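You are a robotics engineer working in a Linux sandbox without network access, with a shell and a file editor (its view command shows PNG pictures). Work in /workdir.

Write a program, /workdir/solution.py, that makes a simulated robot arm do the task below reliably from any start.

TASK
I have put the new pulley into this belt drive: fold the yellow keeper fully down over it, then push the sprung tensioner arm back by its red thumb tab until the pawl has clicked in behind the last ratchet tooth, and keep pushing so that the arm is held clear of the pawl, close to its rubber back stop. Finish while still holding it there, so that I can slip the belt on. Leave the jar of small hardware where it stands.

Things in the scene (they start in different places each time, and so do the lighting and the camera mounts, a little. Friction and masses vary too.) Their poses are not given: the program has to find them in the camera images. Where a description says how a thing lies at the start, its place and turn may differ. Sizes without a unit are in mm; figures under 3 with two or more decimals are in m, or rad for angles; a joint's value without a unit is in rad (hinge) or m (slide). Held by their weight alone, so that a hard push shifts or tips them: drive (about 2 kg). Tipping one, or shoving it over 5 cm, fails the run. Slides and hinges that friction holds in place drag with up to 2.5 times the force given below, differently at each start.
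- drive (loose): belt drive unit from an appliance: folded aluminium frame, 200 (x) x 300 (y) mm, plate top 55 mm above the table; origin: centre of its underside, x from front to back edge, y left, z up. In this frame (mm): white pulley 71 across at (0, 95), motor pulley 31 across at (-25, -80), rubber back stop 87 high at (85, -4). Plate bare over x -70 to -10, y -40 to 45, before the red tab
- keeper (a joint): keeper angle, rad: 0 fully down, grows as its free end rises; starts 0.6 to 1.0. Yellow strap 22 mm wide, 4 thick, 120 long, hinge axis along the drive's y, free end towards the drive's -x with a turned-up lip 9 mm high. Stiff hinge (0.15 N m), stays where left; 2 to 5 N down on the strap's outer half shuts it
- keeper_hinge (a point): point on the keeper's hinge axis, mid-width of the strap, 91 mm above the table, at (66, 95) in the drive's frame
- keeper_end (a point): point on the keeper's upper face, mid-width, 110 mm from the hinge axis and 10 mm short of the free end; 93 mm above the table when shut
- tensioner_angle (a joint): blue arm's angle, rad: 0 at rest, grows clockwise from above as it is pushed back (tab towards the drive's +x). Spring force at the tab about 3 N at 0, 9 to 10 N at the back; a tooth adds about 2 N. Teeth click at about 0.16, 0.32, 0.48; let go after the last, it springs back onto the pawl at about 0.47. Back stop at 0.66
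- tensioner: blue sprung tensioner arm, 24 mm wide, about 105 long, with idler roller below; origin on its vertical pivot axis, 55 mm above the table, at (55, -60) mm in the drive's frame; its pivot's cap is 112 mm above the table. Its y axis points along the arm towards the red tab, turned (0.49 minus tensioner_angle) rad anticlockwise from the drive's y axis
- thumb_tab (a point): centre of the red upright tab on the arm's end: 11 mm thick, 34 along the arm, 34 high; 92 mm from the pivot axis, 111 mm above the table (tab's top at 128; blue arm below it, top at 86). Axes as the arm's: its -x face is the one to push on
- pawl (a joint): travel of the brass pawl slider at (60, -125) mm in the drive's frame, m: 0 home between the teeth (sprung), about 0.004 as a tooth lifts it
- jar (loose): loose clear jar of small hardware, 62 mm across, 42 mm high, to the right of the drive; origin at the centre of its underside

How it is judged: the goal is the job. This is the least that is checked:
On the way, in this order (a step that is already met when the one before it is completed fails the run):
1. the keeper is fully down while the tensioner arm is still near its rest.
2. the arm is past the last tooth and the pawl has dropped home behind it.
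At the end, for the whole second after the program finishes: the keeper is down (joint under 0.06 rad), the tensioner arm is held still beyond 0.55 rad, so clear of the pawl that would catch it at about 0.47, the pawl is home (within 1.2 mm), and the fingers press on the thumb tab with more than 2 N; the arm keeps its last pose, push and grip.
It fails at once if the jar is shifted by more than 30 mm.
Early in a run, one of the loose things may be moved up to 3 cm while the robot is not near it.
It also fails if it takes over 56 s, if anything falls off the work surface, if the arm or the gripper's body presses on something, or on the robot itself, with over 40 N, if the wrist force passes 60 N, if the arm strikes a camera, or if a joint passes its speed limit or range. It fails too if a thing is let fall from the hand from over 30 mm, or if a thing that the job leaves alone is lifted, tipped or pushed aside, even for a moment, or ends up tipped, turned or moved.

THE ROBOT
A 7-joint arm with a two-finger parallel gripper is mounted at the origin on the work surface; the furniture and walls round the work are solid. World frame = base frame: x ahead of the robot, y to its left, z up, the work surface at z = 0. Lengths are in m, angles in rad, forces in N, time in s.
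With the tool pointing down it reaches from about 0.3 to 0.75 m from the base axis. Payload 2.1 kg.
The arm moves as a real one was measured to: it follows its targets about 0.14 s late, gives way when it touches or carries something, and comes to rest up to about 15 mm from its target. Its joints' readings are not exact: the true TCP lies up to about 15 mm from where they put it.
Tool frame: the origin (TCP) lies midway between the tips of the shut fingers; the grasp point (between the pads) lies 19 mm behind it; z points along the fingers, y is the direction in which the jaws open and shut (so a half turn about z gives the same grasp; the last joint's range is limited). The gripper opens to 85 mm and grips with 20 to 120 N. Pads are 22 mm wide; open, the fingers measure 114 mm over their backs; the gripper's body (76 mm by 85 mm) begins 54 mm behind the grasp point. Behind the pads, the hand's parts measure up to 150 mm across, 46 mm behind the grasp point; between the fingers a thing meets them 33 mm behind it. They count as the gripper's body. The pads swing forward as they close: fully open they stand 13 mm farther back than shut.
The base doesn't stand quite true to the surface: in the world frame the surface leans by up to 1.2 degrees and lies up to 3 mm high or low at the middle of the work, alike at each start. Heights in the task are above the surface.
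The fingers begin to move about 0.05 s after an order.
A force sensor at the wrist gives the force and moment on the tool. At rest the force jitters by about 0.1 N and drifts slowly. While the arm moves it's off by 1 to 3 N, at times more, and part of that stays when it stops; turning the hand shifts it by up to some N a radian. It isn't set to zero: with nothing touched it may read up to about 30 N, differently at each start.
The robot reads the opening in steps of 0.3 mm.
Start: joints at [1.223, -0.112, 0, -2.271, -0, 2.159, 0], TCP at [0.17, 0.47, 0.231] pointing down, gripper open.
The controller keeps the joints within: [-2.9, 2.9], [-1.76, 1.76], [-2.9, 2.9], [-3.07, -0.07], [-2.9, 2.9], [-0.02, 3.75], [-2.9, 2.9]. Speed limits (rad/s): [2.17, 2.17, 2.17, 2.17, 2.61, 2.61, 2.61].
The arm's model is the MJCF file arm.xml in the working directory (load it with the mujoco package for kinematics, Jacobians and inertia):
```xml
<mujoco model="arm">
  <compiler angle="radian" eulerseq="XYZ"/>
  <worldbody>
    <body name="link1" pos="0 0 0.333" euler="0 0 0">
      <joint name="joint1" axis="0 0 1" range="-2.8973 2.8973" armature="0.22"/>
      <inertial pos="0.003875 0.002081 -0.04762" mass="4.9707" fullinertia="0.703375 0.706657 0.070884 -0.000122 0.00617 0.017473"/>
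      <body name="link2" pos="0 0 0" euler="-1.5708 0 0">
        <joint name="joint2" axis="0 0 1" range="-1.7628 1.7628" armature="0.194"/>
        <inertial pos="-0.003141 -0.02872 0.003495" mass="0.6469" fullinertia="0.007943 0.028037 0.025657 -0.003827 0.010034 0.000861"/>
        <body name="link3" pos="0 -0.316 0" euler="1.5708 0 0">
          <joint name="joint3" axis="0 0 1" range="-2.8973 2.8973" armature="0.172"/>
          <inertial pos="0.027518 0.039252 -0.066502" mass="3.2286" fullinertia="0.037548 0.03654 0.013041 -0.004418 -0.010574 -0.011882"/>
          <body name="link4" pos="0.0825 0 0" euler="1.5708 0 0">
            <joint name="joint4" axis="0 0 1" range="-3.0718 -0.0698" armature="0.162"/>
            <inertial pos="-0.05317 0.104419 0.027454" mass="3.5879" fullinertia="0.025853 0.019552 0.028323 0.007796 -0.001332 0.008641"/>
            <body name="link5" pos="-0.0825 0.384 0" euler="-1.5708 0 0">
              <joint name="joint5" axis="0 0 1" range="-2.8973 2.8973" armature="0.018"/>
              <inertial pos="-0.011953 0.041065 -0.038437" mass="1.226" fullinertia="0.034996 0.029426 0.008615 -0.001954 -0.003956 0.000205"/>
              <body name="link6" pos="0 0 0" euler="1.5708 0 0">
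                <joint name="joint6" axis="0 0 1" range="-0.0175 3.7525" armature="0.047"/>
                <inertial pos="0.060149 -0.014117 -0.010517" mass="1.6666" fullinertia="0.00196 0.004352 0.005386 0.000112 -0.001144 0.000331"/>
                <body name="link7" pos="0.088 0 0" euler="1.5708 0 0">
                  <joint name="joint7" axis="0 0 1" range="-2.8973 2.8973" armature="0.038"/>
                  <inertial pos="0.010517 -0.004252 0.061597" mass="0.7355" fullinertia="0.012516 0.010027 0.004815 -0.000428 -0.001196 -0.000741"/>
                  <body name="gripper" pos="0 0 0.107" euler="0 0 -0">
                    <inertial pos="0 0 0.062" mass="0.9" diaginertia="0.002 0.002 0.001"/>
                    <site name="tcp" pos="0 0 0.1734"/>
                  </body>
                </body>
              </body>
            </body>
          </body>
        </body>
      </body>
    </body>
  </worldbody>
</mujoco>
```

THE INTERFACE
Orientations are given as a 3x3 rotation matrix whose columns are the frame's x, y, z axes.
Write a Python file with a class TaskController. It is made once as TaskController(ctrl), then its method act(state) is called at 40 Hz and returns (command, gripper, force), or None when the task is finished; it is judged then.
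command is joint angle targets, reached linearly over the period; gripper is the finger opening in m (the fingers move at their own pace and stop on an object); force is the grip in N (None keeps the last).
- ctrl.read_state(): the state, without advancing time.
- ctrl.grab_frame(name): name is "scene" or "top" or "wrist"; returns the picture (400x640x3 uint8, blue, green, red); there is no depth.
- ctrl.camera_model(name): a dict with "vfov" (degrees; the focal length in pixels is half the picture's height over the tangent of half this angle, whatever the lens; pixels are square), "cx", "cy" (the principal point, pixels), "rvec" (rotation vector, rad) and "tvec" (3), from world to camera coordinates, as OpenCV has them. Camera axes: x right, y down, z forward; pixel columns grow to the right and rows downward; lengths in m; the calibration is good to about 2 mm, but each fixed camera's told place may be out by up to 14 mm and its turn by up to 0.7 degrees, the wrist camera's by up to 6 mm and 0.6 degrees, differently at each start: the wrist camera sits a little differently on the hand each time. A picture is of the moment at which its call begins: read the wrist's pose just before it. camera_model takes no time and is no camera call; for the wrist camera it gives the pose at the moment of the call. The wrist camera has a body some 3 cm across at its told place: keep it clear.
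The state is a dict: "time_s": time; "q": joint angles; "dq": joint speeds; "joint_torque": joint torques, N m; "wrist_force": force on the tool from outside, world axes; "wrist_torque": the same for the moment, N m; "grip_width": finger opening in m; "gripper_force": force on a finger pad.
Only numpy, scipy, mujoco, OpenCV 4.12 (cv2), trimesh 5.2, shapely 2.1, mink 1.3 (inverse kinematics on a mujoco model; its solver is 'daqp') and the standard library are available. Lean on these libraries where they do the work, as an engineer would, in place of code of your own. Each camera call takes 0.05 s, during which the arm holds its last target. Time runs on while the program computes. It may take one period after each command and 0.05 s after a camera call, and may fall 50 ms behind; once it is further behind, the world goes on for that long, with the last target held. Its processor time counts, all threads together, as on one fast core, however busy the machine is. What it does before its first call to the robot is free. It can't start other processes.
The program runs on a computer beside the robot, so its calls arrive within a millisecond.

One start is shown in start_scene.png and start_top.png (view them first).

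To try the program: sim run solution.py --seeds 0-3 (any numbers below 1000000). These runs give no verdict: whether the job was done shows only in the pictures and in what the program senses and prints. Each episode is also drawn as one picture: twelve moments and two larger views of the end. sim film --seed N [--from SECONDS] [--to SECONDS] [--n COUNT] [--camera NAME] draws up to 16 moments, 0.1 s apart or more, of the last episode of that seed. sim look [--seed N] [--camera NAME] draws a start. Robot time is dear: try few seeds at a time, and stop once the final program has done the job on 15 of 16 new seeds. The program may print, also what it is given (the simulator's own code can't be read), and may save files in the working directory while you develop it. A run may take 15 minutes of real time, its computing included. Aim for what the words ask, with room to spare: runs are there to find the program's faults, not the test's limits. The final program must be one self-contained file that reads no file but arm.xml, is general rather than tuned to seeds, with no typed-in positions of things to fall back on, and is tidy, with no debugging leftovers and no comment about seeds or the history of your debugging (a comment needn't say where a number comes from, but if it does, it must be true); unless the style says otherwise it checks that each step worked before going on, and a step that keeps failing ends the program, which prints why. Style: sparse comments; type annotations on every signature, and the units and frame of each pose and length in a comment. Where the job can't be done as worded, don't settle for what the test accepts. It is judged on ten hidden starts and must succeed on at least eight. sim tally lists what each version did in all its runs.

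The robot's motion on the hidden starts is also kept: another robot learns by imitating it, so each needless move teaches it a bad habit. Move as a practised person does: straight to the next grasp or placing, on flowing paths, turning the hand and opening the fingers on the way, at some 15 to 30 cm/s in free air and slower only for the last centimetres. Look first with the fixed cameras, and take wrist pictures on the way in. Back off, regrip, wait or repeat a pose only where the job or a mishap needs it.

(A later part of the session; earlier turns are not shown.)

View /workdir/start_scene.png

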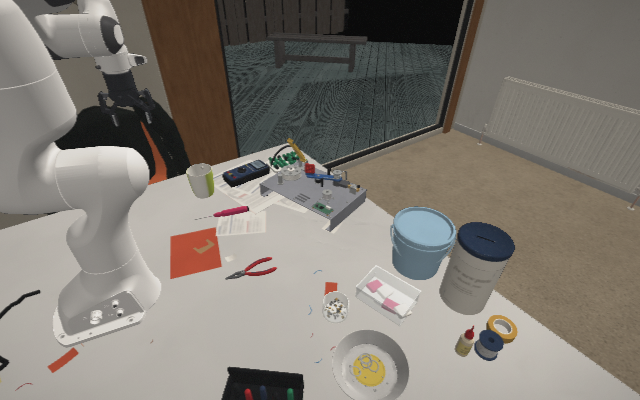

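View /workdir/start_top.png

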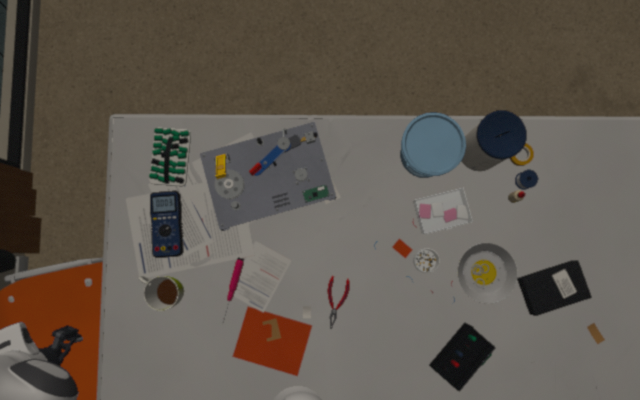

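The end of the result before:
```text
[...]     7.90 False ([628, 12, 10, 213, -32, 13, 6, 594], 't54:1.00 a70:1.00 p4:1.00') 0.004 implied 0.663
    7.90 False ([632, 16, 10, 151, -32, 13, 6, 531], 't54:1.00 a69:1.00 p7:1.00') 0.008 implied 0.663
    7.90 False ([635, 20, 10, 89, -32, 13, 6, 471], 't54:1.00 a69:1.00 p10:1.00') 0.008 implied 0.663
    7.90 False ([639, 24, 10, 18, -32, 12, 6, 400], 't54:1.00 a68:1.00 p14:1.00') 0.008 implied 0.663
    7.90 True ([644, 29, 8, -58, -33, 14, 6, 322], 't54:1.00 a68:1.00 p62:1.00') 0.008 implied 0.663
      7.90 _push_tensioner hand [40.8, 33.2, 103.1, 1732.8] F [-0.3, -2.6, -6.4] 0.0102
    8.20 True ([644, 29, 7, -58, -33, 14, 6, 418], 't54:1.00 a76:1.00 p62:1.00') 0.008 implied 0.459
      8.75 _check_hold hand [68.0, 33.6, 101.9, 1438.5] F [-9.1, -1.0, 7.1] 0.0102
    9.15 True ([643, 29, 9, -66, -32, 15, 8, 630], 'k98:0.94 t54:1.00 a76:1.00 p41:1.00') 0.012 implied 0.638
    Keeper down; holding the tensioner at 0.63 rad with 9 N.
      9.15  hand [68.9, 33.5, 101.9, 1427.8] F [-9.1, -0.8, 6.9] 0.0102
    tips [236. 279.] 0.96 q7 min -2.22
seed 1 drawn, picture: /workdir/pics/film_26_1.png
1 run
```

```bash
cd /workdir; sim run solution.py --seeds 100-107
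```

```text
seed 100: ran (9.75 s, 0.05 s of it while the program computed)
  peaks (forces smoothed over 0.04 s; joint_speed as a share of its limit): {'wrist_N': 19.86, 'joint_speed': 0.52}
  printed:
    Keeper down; holding the tensioner at 0.63 rad with 8 N.
seed 101: ran (9.67 s, 0.1 s of it while the program computed)
  peaks (forces smoothed over 0.04 s; joint_speed as a share of its limit): {'wrist_N': 22.37, 'joint_speed': 0.51}
  printed:
    Keeper down; holding the tensioner at 0.63 rad with 9 N.
seed 102: ran (9.32 s)
  peaks (forces smoothed over 0.04 s; joint_speed as a share of its limit): {'wrist_N': 22.41, 'joint_speed': 0.52}
  printed:
    Keeper down; holding the tensioner at 0.63 rad with 9 N.
seed 103: ran (9.53 s, 0.06 s of it while the program computed)
  peaks (forces smoothed over 0.04 s; joint_speed as a share of its limit): {'wrist_N': 22.2, 'joint_speed': 0.51}
  printed:
    Keeper down; holding the tensioner at 0.63 rad with 9 N.
seed 104: ran (9.57 s)
  peaks (forces smoothed over 0.04 s; joint_speed as a share of its limit): {'wrist_N': 21.89, 'joint_speed': 0.51}
  printed:
    Keeper down; holding the tensioner at 0.63 rad with 8 N.
seed 105: ran (9.55 s)
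  peaks (forces smoothed over 0.04 s; joint_speed as a share of its limit): {'wrist_N': 22.76, 'joint_speed': 0.52}
  printed:
    Keeper down; holding the tensioner at 0.63 rad with 9 N.
seed 106: ran (9.82 s)
  peaks (forces smoothed over 0.04 s; joint_speed as a share of its limit): {'wrist_N': 21.42, 'joint_speed': 0.49}
  printed:
    Keeper down; holding the tensioner at 0.63 rad with 8 N.
seed 107: ran (9.05 s)
  peaks (forces smoothed over 0.04 s; joint_speed as a share of its limit): {'wrist_N': 22.27, 'joint_speed': 0.51}
  printed:
    Keeper down; holding the tensioner at 0.63 rad with 9 N.
seed 100 drawn, picture: /workdir/pics/film_34_100.png
seed 101 drawn, picture: /workdir/pics/film_34_101.png
seed 102 drawn, picture: /workdir/pics/film_34_102.png
seed 103 drawn, picture: /workdir/pics/film_34_103.png
seed 104 drawn, picture: /workdir/pics/film_34_104.png
seed 105 drawn, picture: /workdir/pics/film_34_105.png
seed 106 drawn, picture: /workdir/pics/film_34_106.png
seed 107 drawn, picture: /workdir/pics/film_34_107.png
8 run
```

```bash
cd /workdir; cat > ends.py <<'E'
import cv2,numpy as np,glob,sys
T=[]
for s in range(int(sys.argv[1]),int(sys.argv[2])+1):
    im=cv2.imread(glob.glob(f'pics/film_*_{s}.png')[0]); t=np.hstack([im[675:,:600],cv2.resize(im[735:1035,660:1060],(600,450),interpolation=cv2.INTER_CUBIC)]); cv2.putText(t,str(s),(300,30),0,1,(0,0,255),2); T.append(t)
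cv2.imwrite('m.png',np.vstack([np.hstack(T[i:i+2]) for i in range(0,len(T),2)]))
E
python ends.py 100 107
```

View /workdir/m.png

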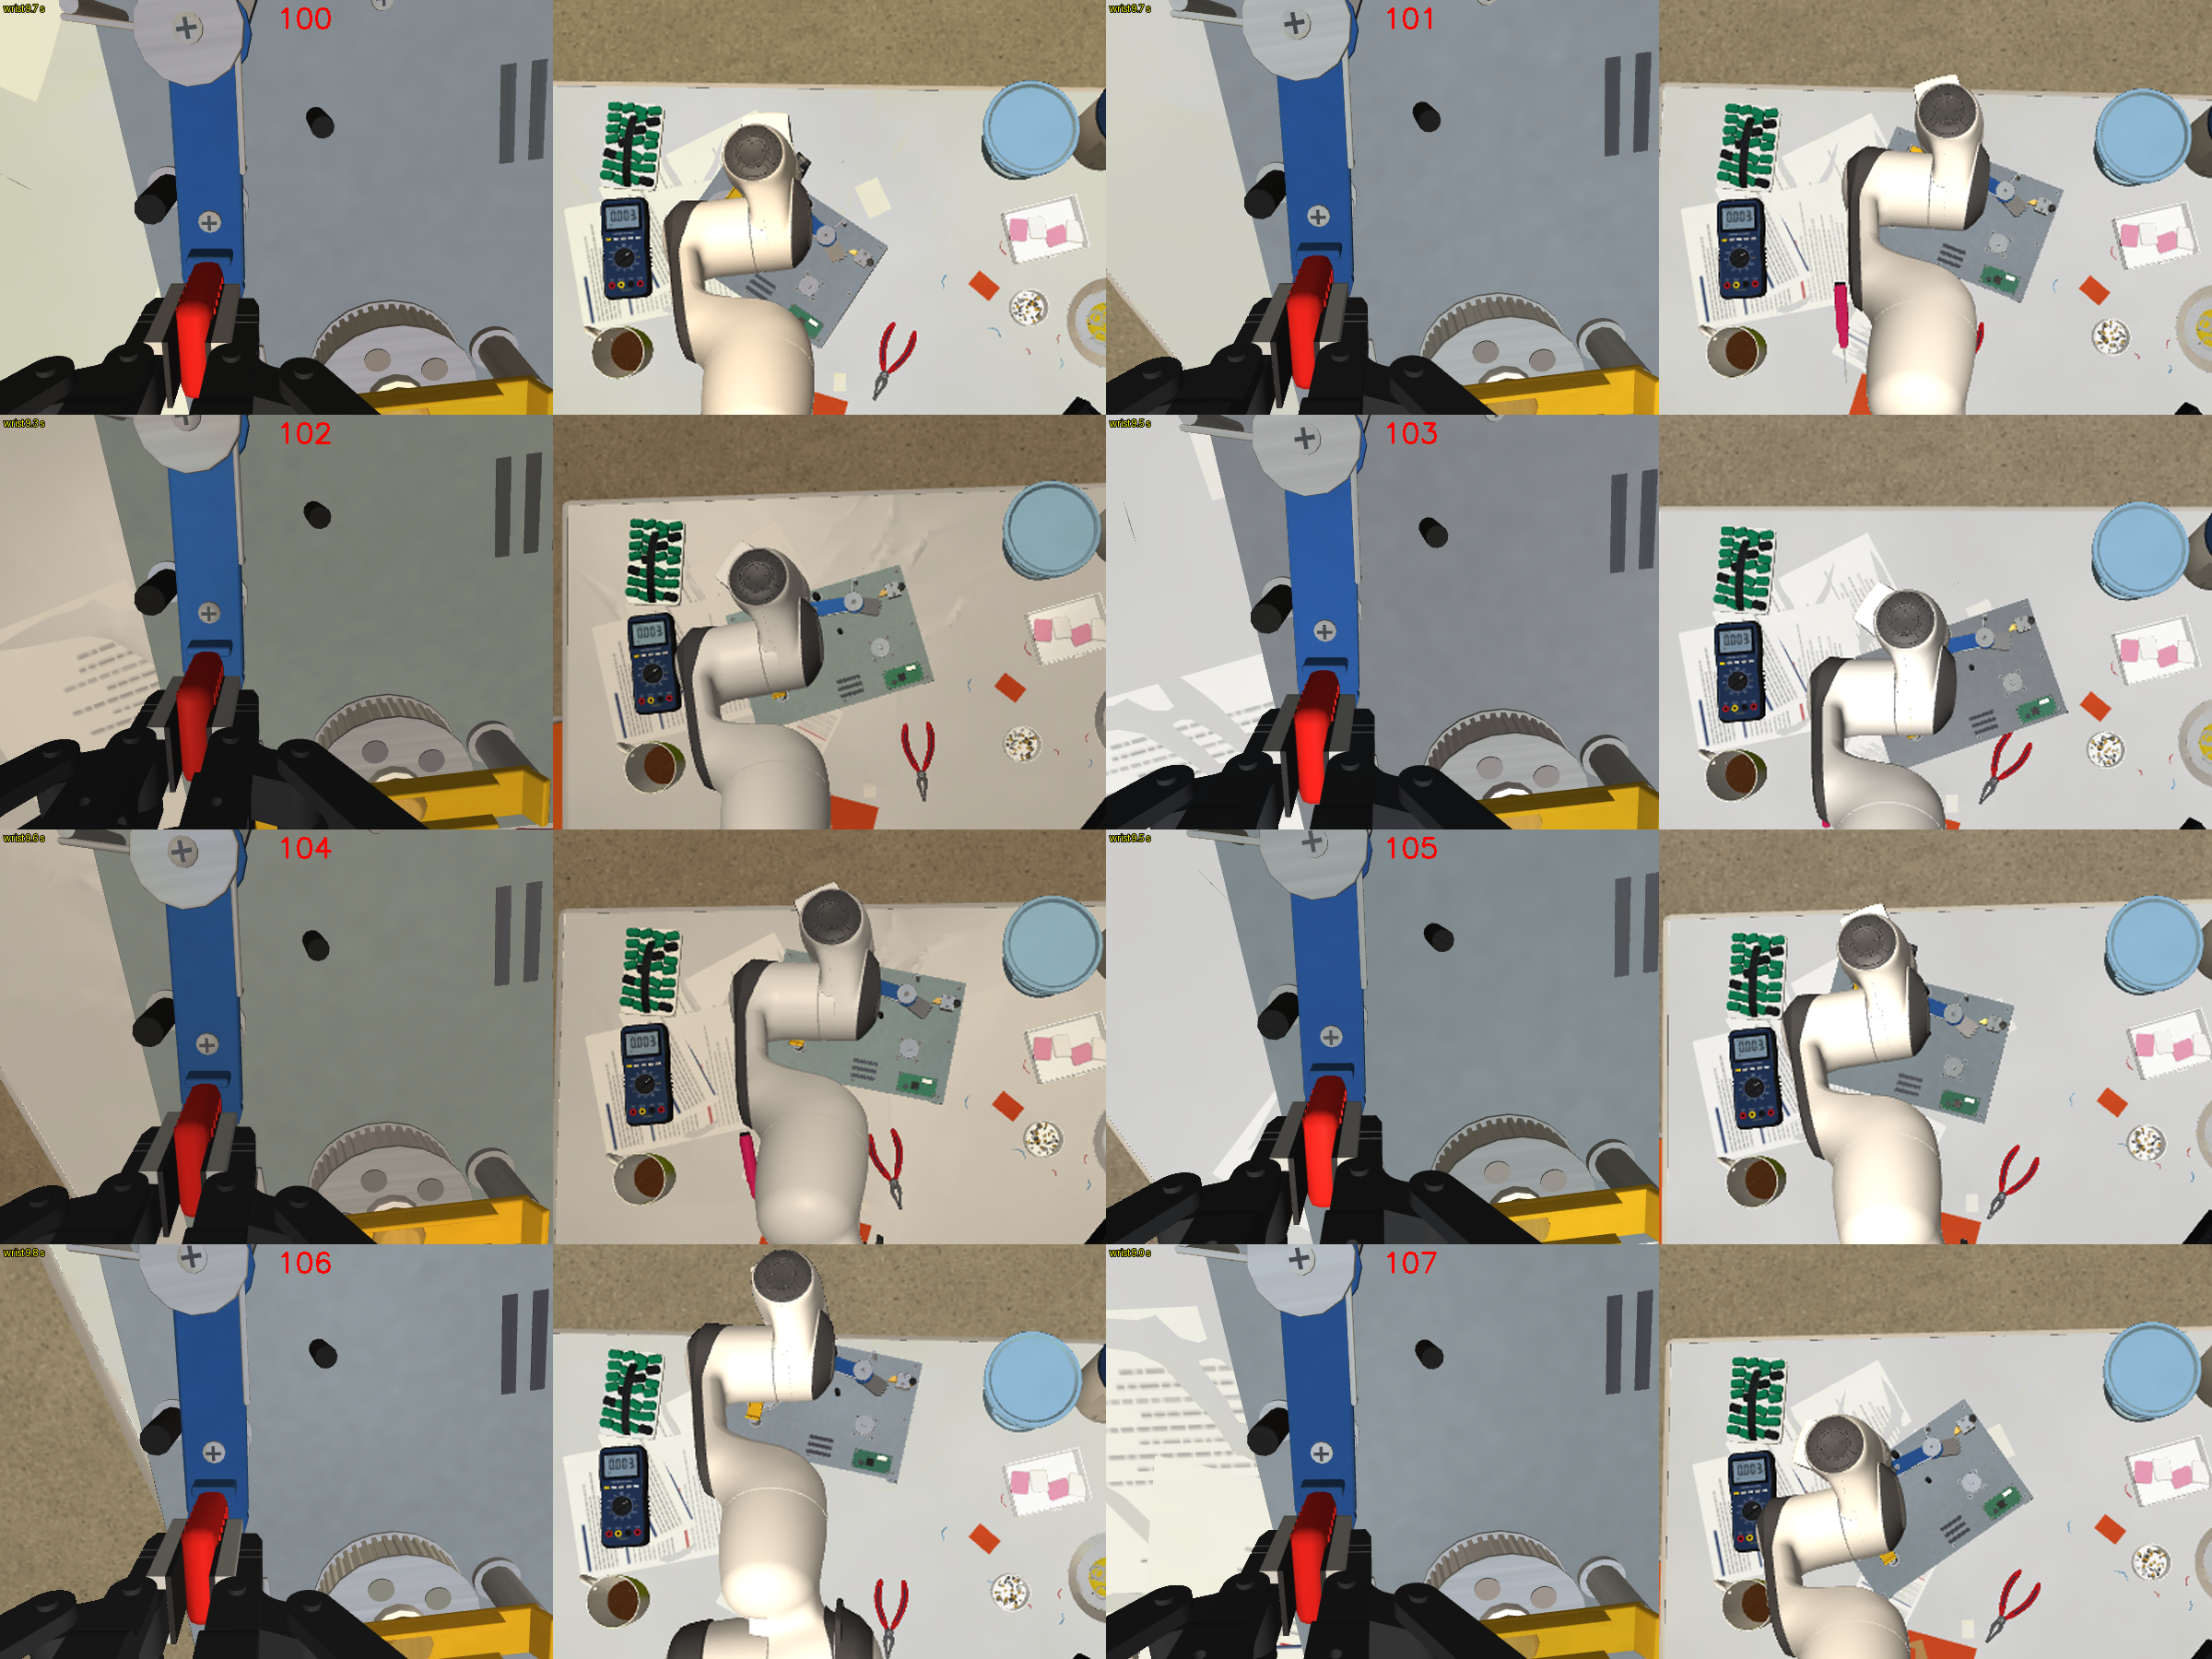

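```bash
cd /workdir; sim run solution.py --seeds 108-115 | grep -v drawn; python ends.py 108 115; sim look --seed 103 --camera top; sim tally | tail -20
```

View /workdir/m.png

```text
seed 108: ran (9.19 s, 0.07 s of it while the program computed)
  peaks (forces smoothed over 0.04 s; joint_speed as a share of its limit): {'wrist_N': 21.83, 'joint_speed': 0.51}
  printed:
    Keeper down; holding the tensioner at 0.63 rad with 6 N.
seed 109: ran (11.58 s, 0.06 s of it while the program computed)
  peaks (forces smoothed over 0.04 s; joint_speed as a share of its limit): {'wrist_N': 22.22, 'joint_speed': 0.55}
  printed:
    Keeper down; holding the tensioner at 0.64 rad with 9 N.
seed 110: ran (13.67 s)
  peaks (forces smoothed over 0.04 s; joint_speed as a share of its limit): {'wrist_N': 22.28, 'joint_speed': 0.53}
  printed:
    Keeper down; holding the tensioner at 0.63 rad with 10 N.
seed 111: ran (9.54 s, 0.07 s of it while the program computed)
  peaks (forces smoothed over 0.04 s; joint_speed as a share of its limit): {'wrist_N': 22.39, 'joint_speed': 0.51}
  printed:
    Keeper down; holding the tensioner at 0.64 rad with 9 N.
seed 112: ran (9.42 s)
  peaks (forces smoothed over 0.04 s; joint_speed as a share of its limit): {'wrist_N': 23.24, 'joint_speed': 0.53}
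  printed:
    Keeper down; holding the tensioner at 0.64 rad with 9 N.
seed 113: ran (9.57 s)
  peaks (forces smoothed over 0.04 s; joint_speed as a share of its limit): {'wrist_N': 22.24, 'joint_speed': 0.52}
  printed:
    Keeper down; holding the tensioner at 0.63 rad with 8 N.
seed 114: ran (9.42 s)
  peaks (forces smoothed over 0.04 s; joint_speed as a share of its limit): {'wrist_N': 21.77, 'joint_speed': 0.5}
  printed:
    Keeper down; holding the tensioner at 0.63 rad with 8 N.
seed 115: ran (9.27 s)
  peaks (forces smoothed over 0.04 s; joint_speed as a share of its limit): {'wrist_N': 21.88, 'joint_speed': 0.52}
  printed:
    Keeper down; holding the tensioner at 0.63 rad with 8 N.
8 run
picture: /workdir/pics/look_8.png
version 1, probe.py: 1 runs, on seeds 0; peak wrist force 0 N, highest fall 0 mm, largest shift of a thing to be left alone 0 mm
version 2, probe.py: 4 runs, on seeds 0-3; peak wrist force 1 N, highest fall 0 mm, largest shift of a thing to be left alone 0 mm
version 3, dev.py: 2 runs, on seeds 0-1; peak wrist force 15 N, highest fall 0 mm, largest shift of a thing to be left alone 0 mm
version 4, dev.py: 2 runs, on seeds 0-1; peak wrist force 22 N, highest fall 0 mm, largest shift of a thing to be left alone 0 mm
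version 5, dev.py: 6 runs, on seeds 2-7; peak wrist force 22 N, highest fall 0 mm, largest shift of a thing to be left alone 0 mm
version 6, dev.py: 6 runs, on seeds 2-3,7-10; peak wrist force 23 N, highest fall 0 mm, largest shift of a thing to be left alone 0 mm
version 7, f1.py: 2 runs, on seeds 1,9; peak wrist force 12 N, highest fall 0 mm, largest shift of a thing to be left alone 0 mm
version 8, f2.py: 1 runs, on seeds 1; peak wrist force 8 N, highest fall 0 mm, largest shift of a thing to be left alone 0 mm
version 9, f2.py: 1 runs, on seeds 1; peak wrist force 9 N, highest fall 0 mm, largest shift of a thing to be left alone 0 mm
version 10, f2.py: 1 runs, on seeds 1; peak wrist force 10 N, highest fall 0 mm, largest shift of a thing to be left alone 0 mm
version 11, solution.py as it stands: 16 runs, on seeds 100-115; peak wrist force 23 N, highest fall 0 mm, largest shift of a thing to be left alone 0 mm
```

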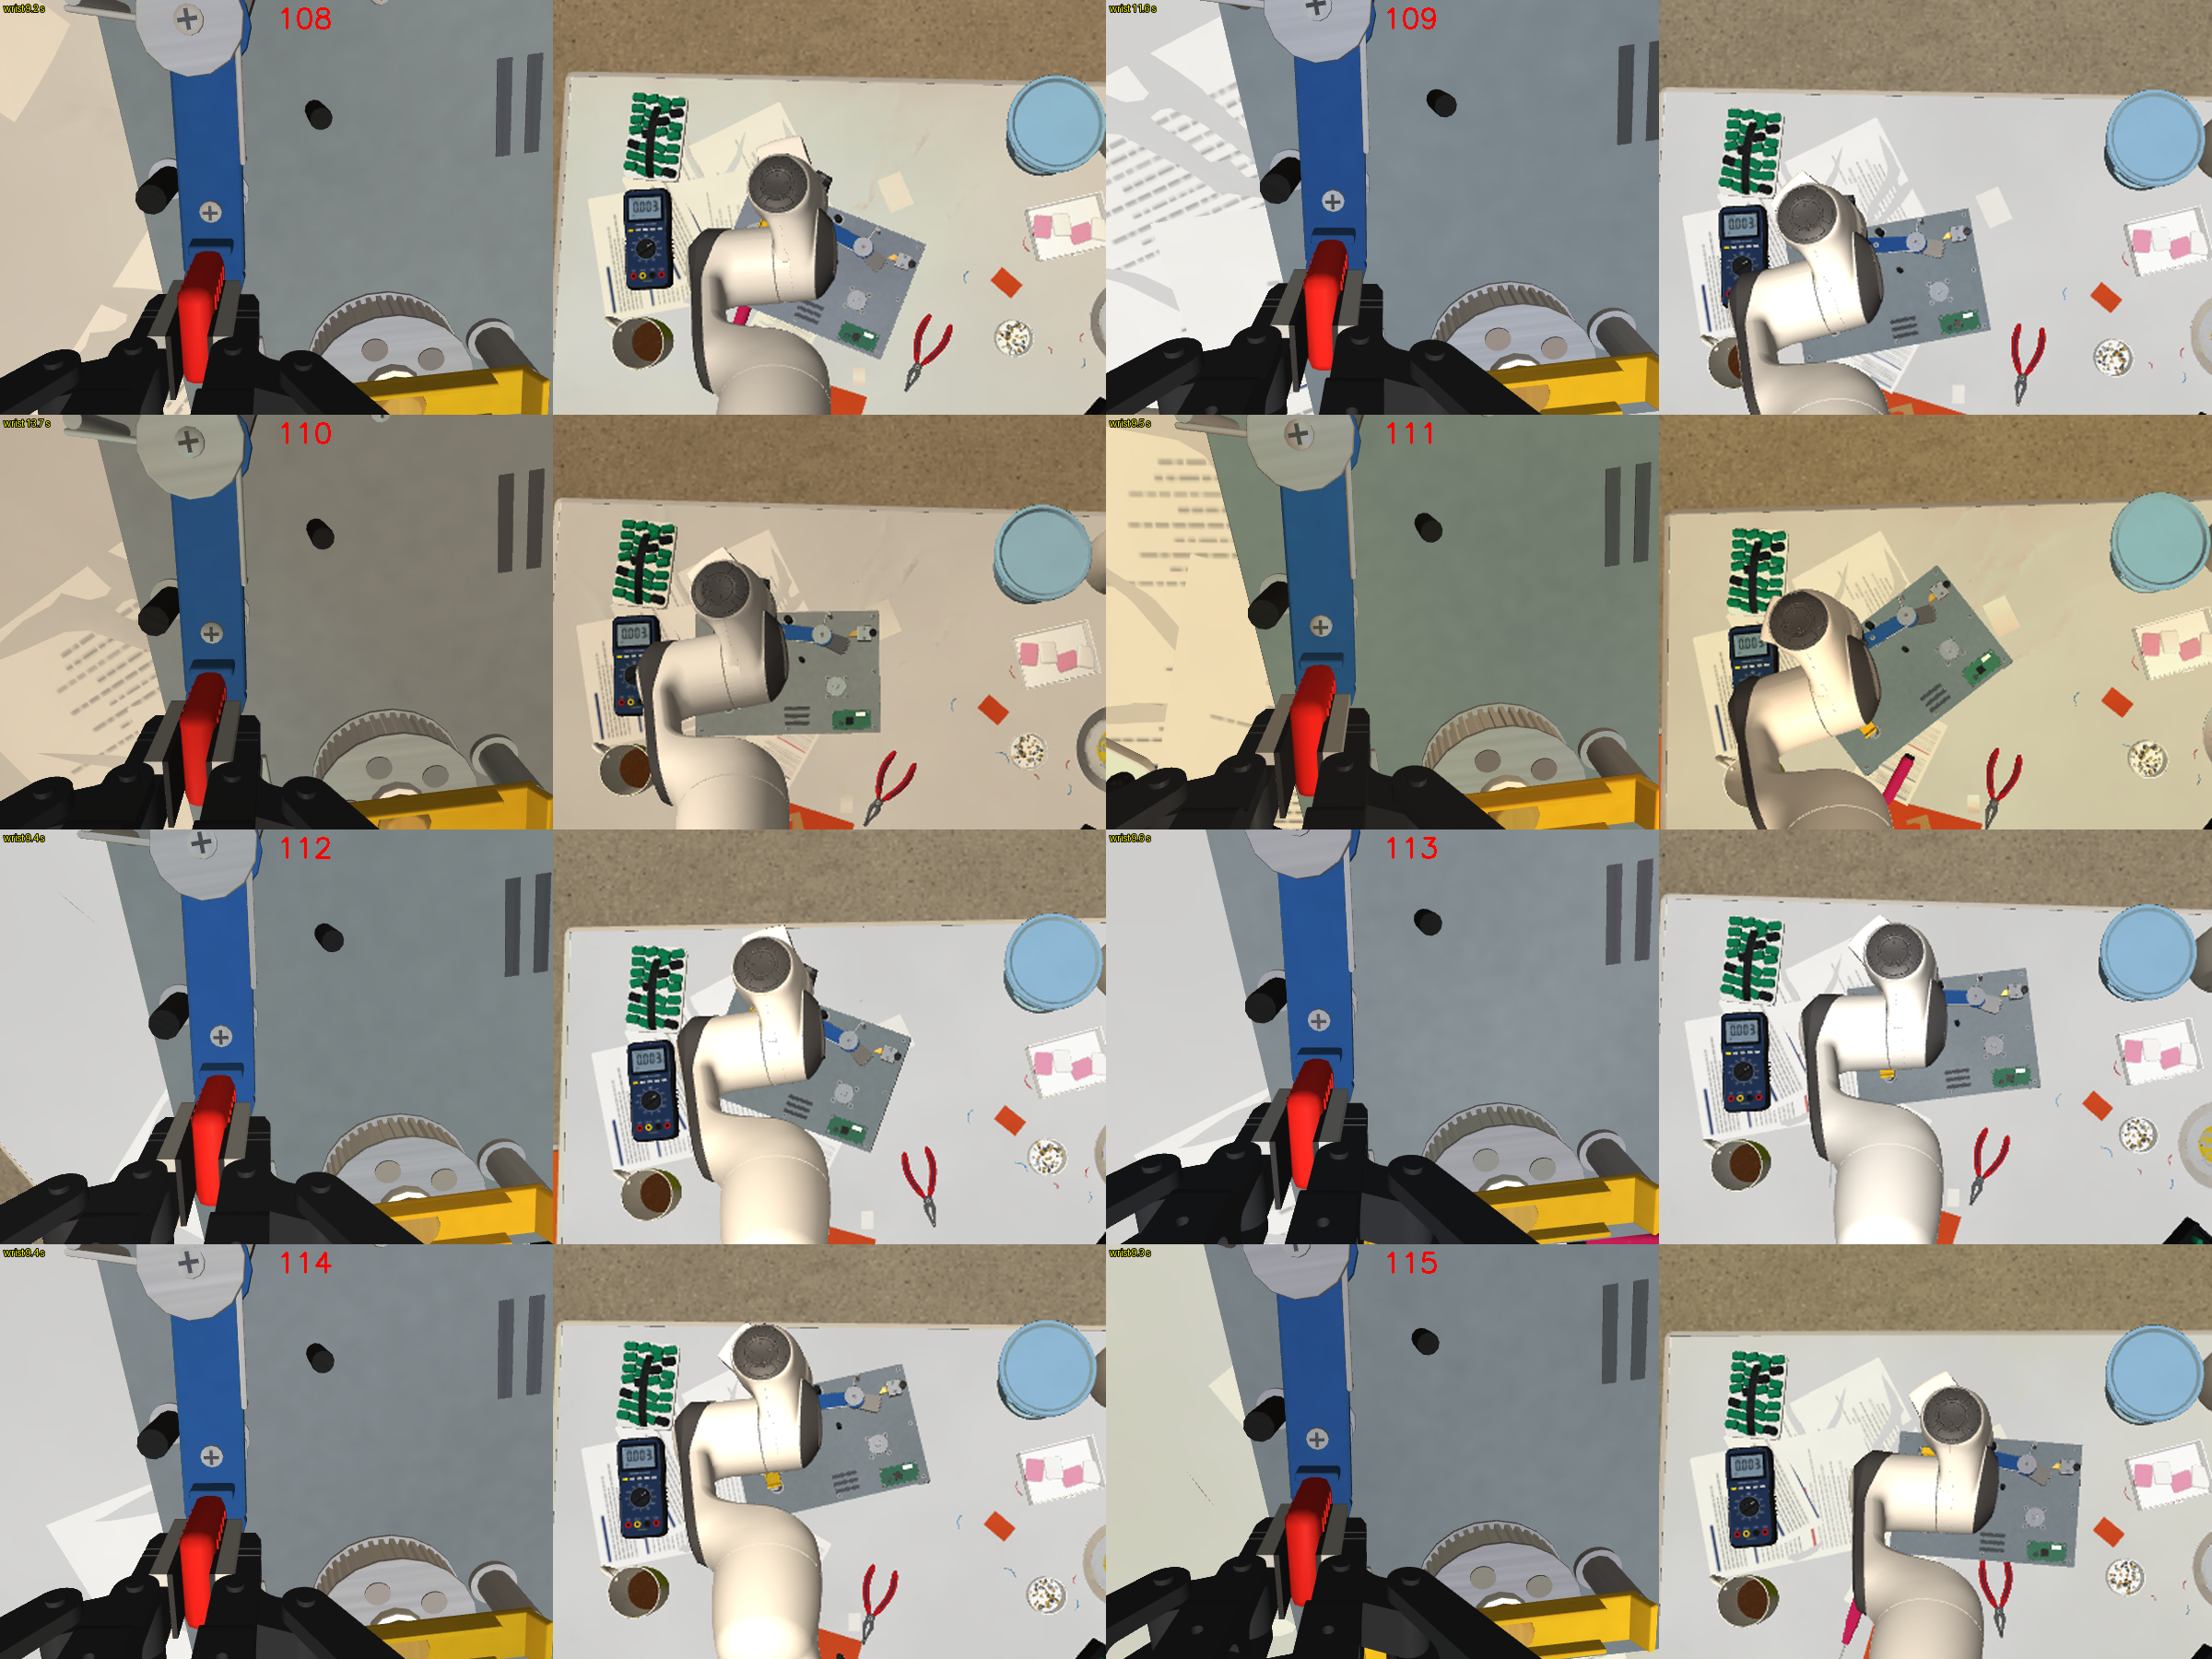

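```bash
cd /workdir; a=$(sim film --seed 109 --from 3.0 --to 4.5 --n 16 --camera wrist | awk '{print $2}'); b=$(sim film --seed 110 --from 3.2 --to 6.2 --n 16 --camera wrist| awk '{print $2}'); c=$(sim film --seed 103 --from 5.6 --to 9.5 --n 2 --camera top| awk '{print $2}'); python -c "
import cv2,numpy as np
cv2.imwrite('m.png',np.vstack([cv2.imread('$a'),cv2.imread('$b')])); print(cv2.imread('$c').shape); cv2.imwrite('m0.png',cv2.imread('$c'))"
```

View /workdir/m.png

View /workdir/m0.png

```text
(450, 1200, 3)
```

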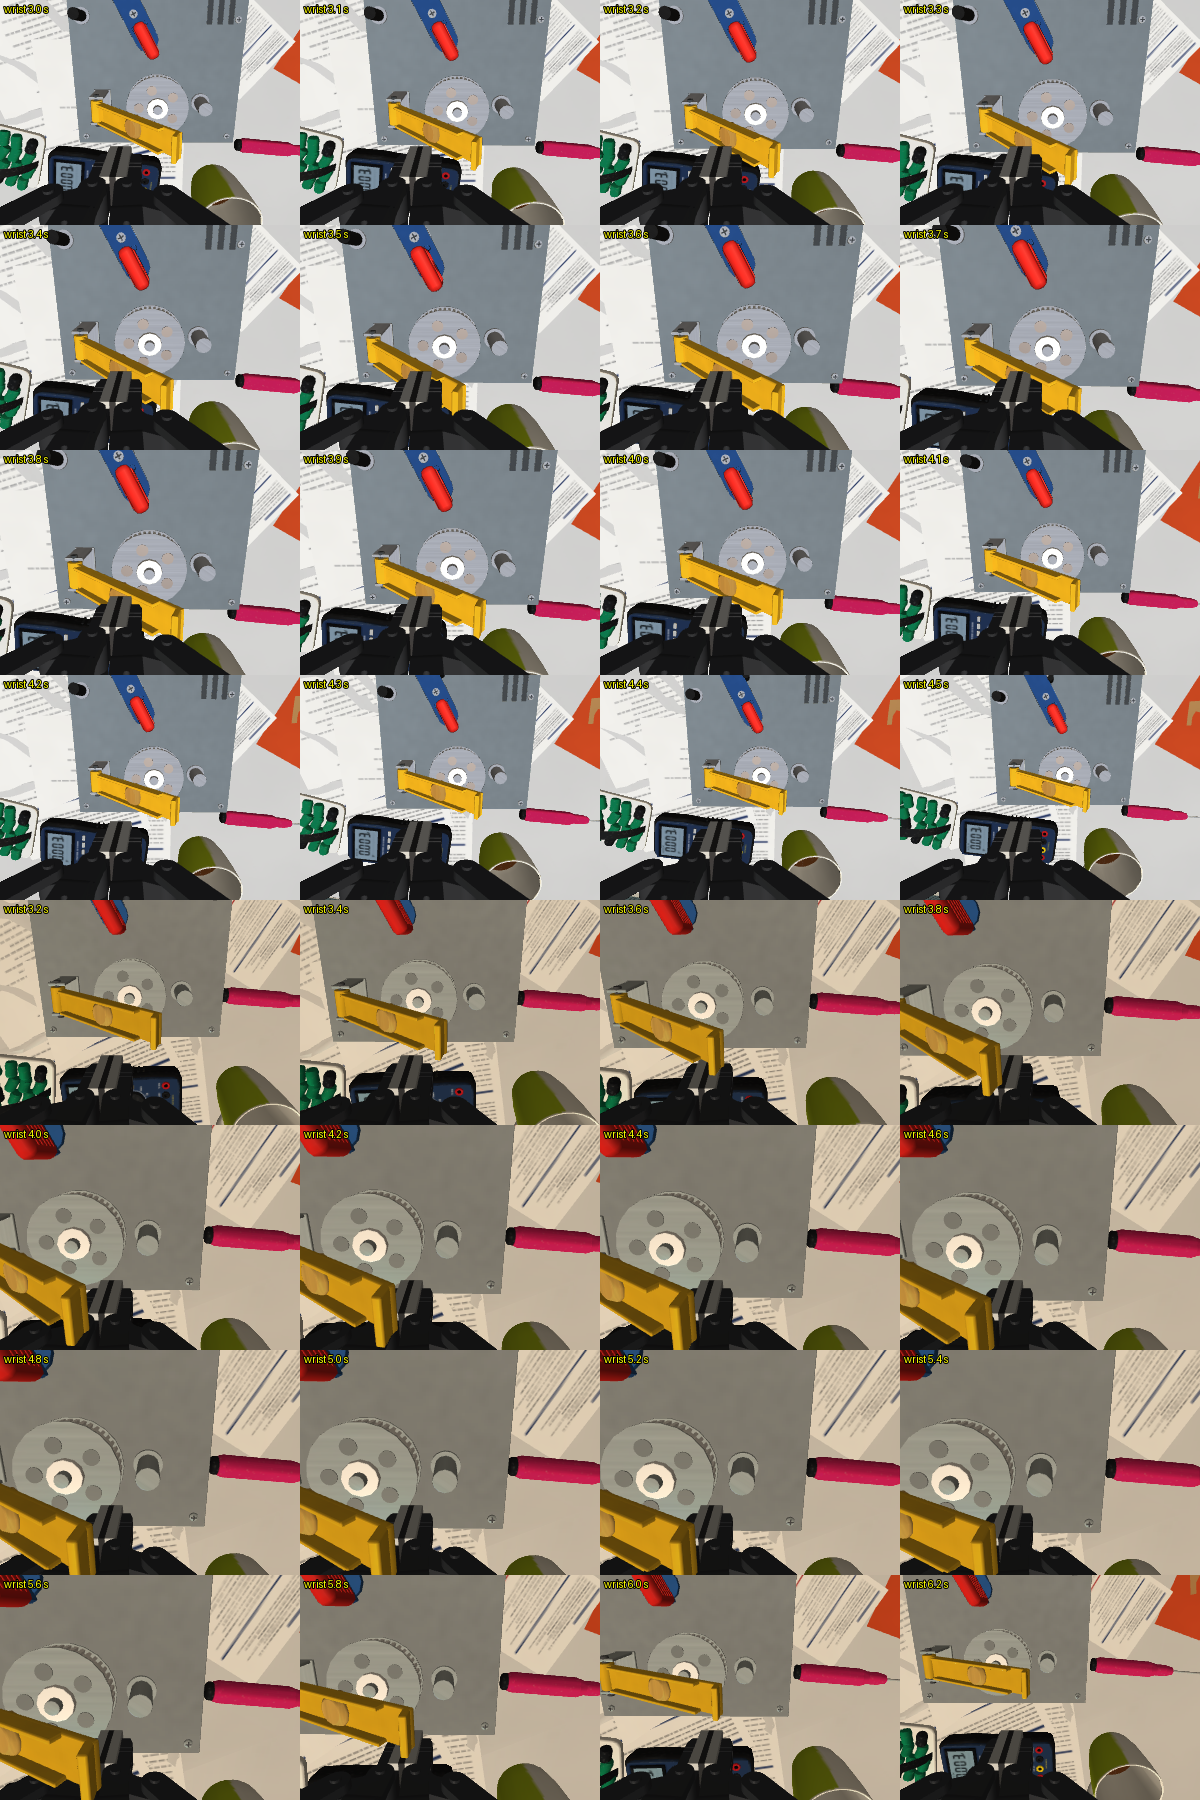

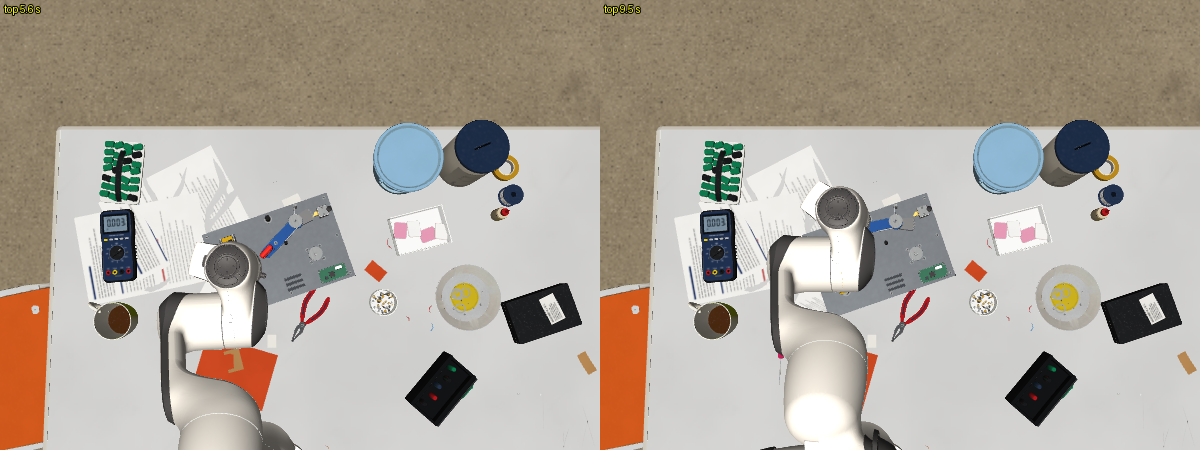

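```bash
cd /workdir; cat solution.py hooks.py > dev.py; sim run dev.py --seeds 110 > d/o.txt; head -24 d/o.txt; python plot.py $(grep -m1 " id " d/o.txt | awk '{print $2}'); python -c "
import cv2; m=cv2.imread('m.png'); cv2.imwrite('m.png',m[:800])"
```

View /workdir/m.png

```text
seed 110: ran (13.67 s)
  peaks (forces smoothed over 0.04 s; joint_speed as a share of its limit): {'wrist_N': 22.28, 'joint_speed': 0.53}
  printed:
    id -5_-2_-1
    0.00 True ([424, 96, 0, 50, 1, -1, 735, 0], 'k93:1.00 t31:1.00 a22:1.00 p264:1.00') 0.018 
      0.00 _reach_keeper hand [-234.4, 385.7, 231.6, 1172.3] F [0.0, 0.0, 0.0] 0.0854
    2.25 True ([456, 109, 11, 45, -12, 11, 696, -1], 'k111:0.99 t98:1.00 p118:1.00') 0.012 
    2.55 True ([457, 109, 11, 46, -18, 11, 702, -1], 'k126:0.98 t133:1.00 a101:1.00 p127:1.00') 0.020 
    2.83 True ([457, 108, 11, 47, -21, 10, 705, -1], 'k157:0.55 t154:1.00 a141:1.00 p118:1.00') 0.020 
    3.12 False ([469, 85, 14, 118, -20, 12, 657, 1], 'k159:0.11 t134:0.82 p62:0.85') 0.016 
      3.20 _fold_keeper hand [17.9, 94.1, 171.8, 1571.2] F [-0.8, 0.1, -0.8] 0.0
    3.52 False ([470, 81, 9, 48, -20, 10, 705, -2], 'k155:0.48 t145:1.00 p101:0.98') 0.016 
      5.38 _rise_and_survey hand [-22.9, 96.1, 78.0, 1579.9] F [-7.5, 1.8, 8.0] 0.0
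    7.03 True ([471, 82, 8, 46, -21, 12, 504, -1], 'k130:0.99 t121:1.00 a101:1.00 p126:1.00') 0.020 
      7.03 _reach_keeper hand [24.5, 96.2, 270.5, 1570.8] F [-0.5, 0.5, 0.1] 0.0
    7.47 True ([471, 81, 8, 47, -22, 11, 508, -2], 'k147:0.99 t137:1.00 a66:1.00 p134:1.00') 0.016 
    7.75 True ([471, 81, 9, 45, -21, 11, 513, -1], 'k128:0.95 t84:1.00 a133:1.00 p127:1.00') 0.016 
    8.05 True ([471, 81, 9, 45, -20, 12, 512, -1], 'k125:0.93 t99:1.00 a141:1.00 p93:1.00') 0.016 
      8.12 _fold_keeper hand [2.6, 94.1, 156.5, 1573.7] F [0.1, -0.1, 0.0] 0.0
    8.45 True ([470, 81, 10, 41, -21, 11, 455, -2], 'k146:0.96 t125:1.00 a149:1.00 p91:1.00') 0.016 
      9.22 _reach_tab hand [-20.8, 94.5, 91.7, 1574.8] F [-3.8, 0.7, 7.1] -0.0
    9.53 True ([470, 81, 11, 41, -22, 13, -2, -1], 'k132:0.83 t108:0.99 a80:1.00 p35:1.00') 0.016 
    9.65 True ([471, 81, 10, 39, -20, 12, 15, -2], 'k132:0.92 t142:1.00 a91:1.00 p70:0.91') 0.016 
      10.28 _pinch_tab hand [9.9, 24.7, 101.4, 2052.3] F [0.1, 1.0, -0.1] 0.0305
```

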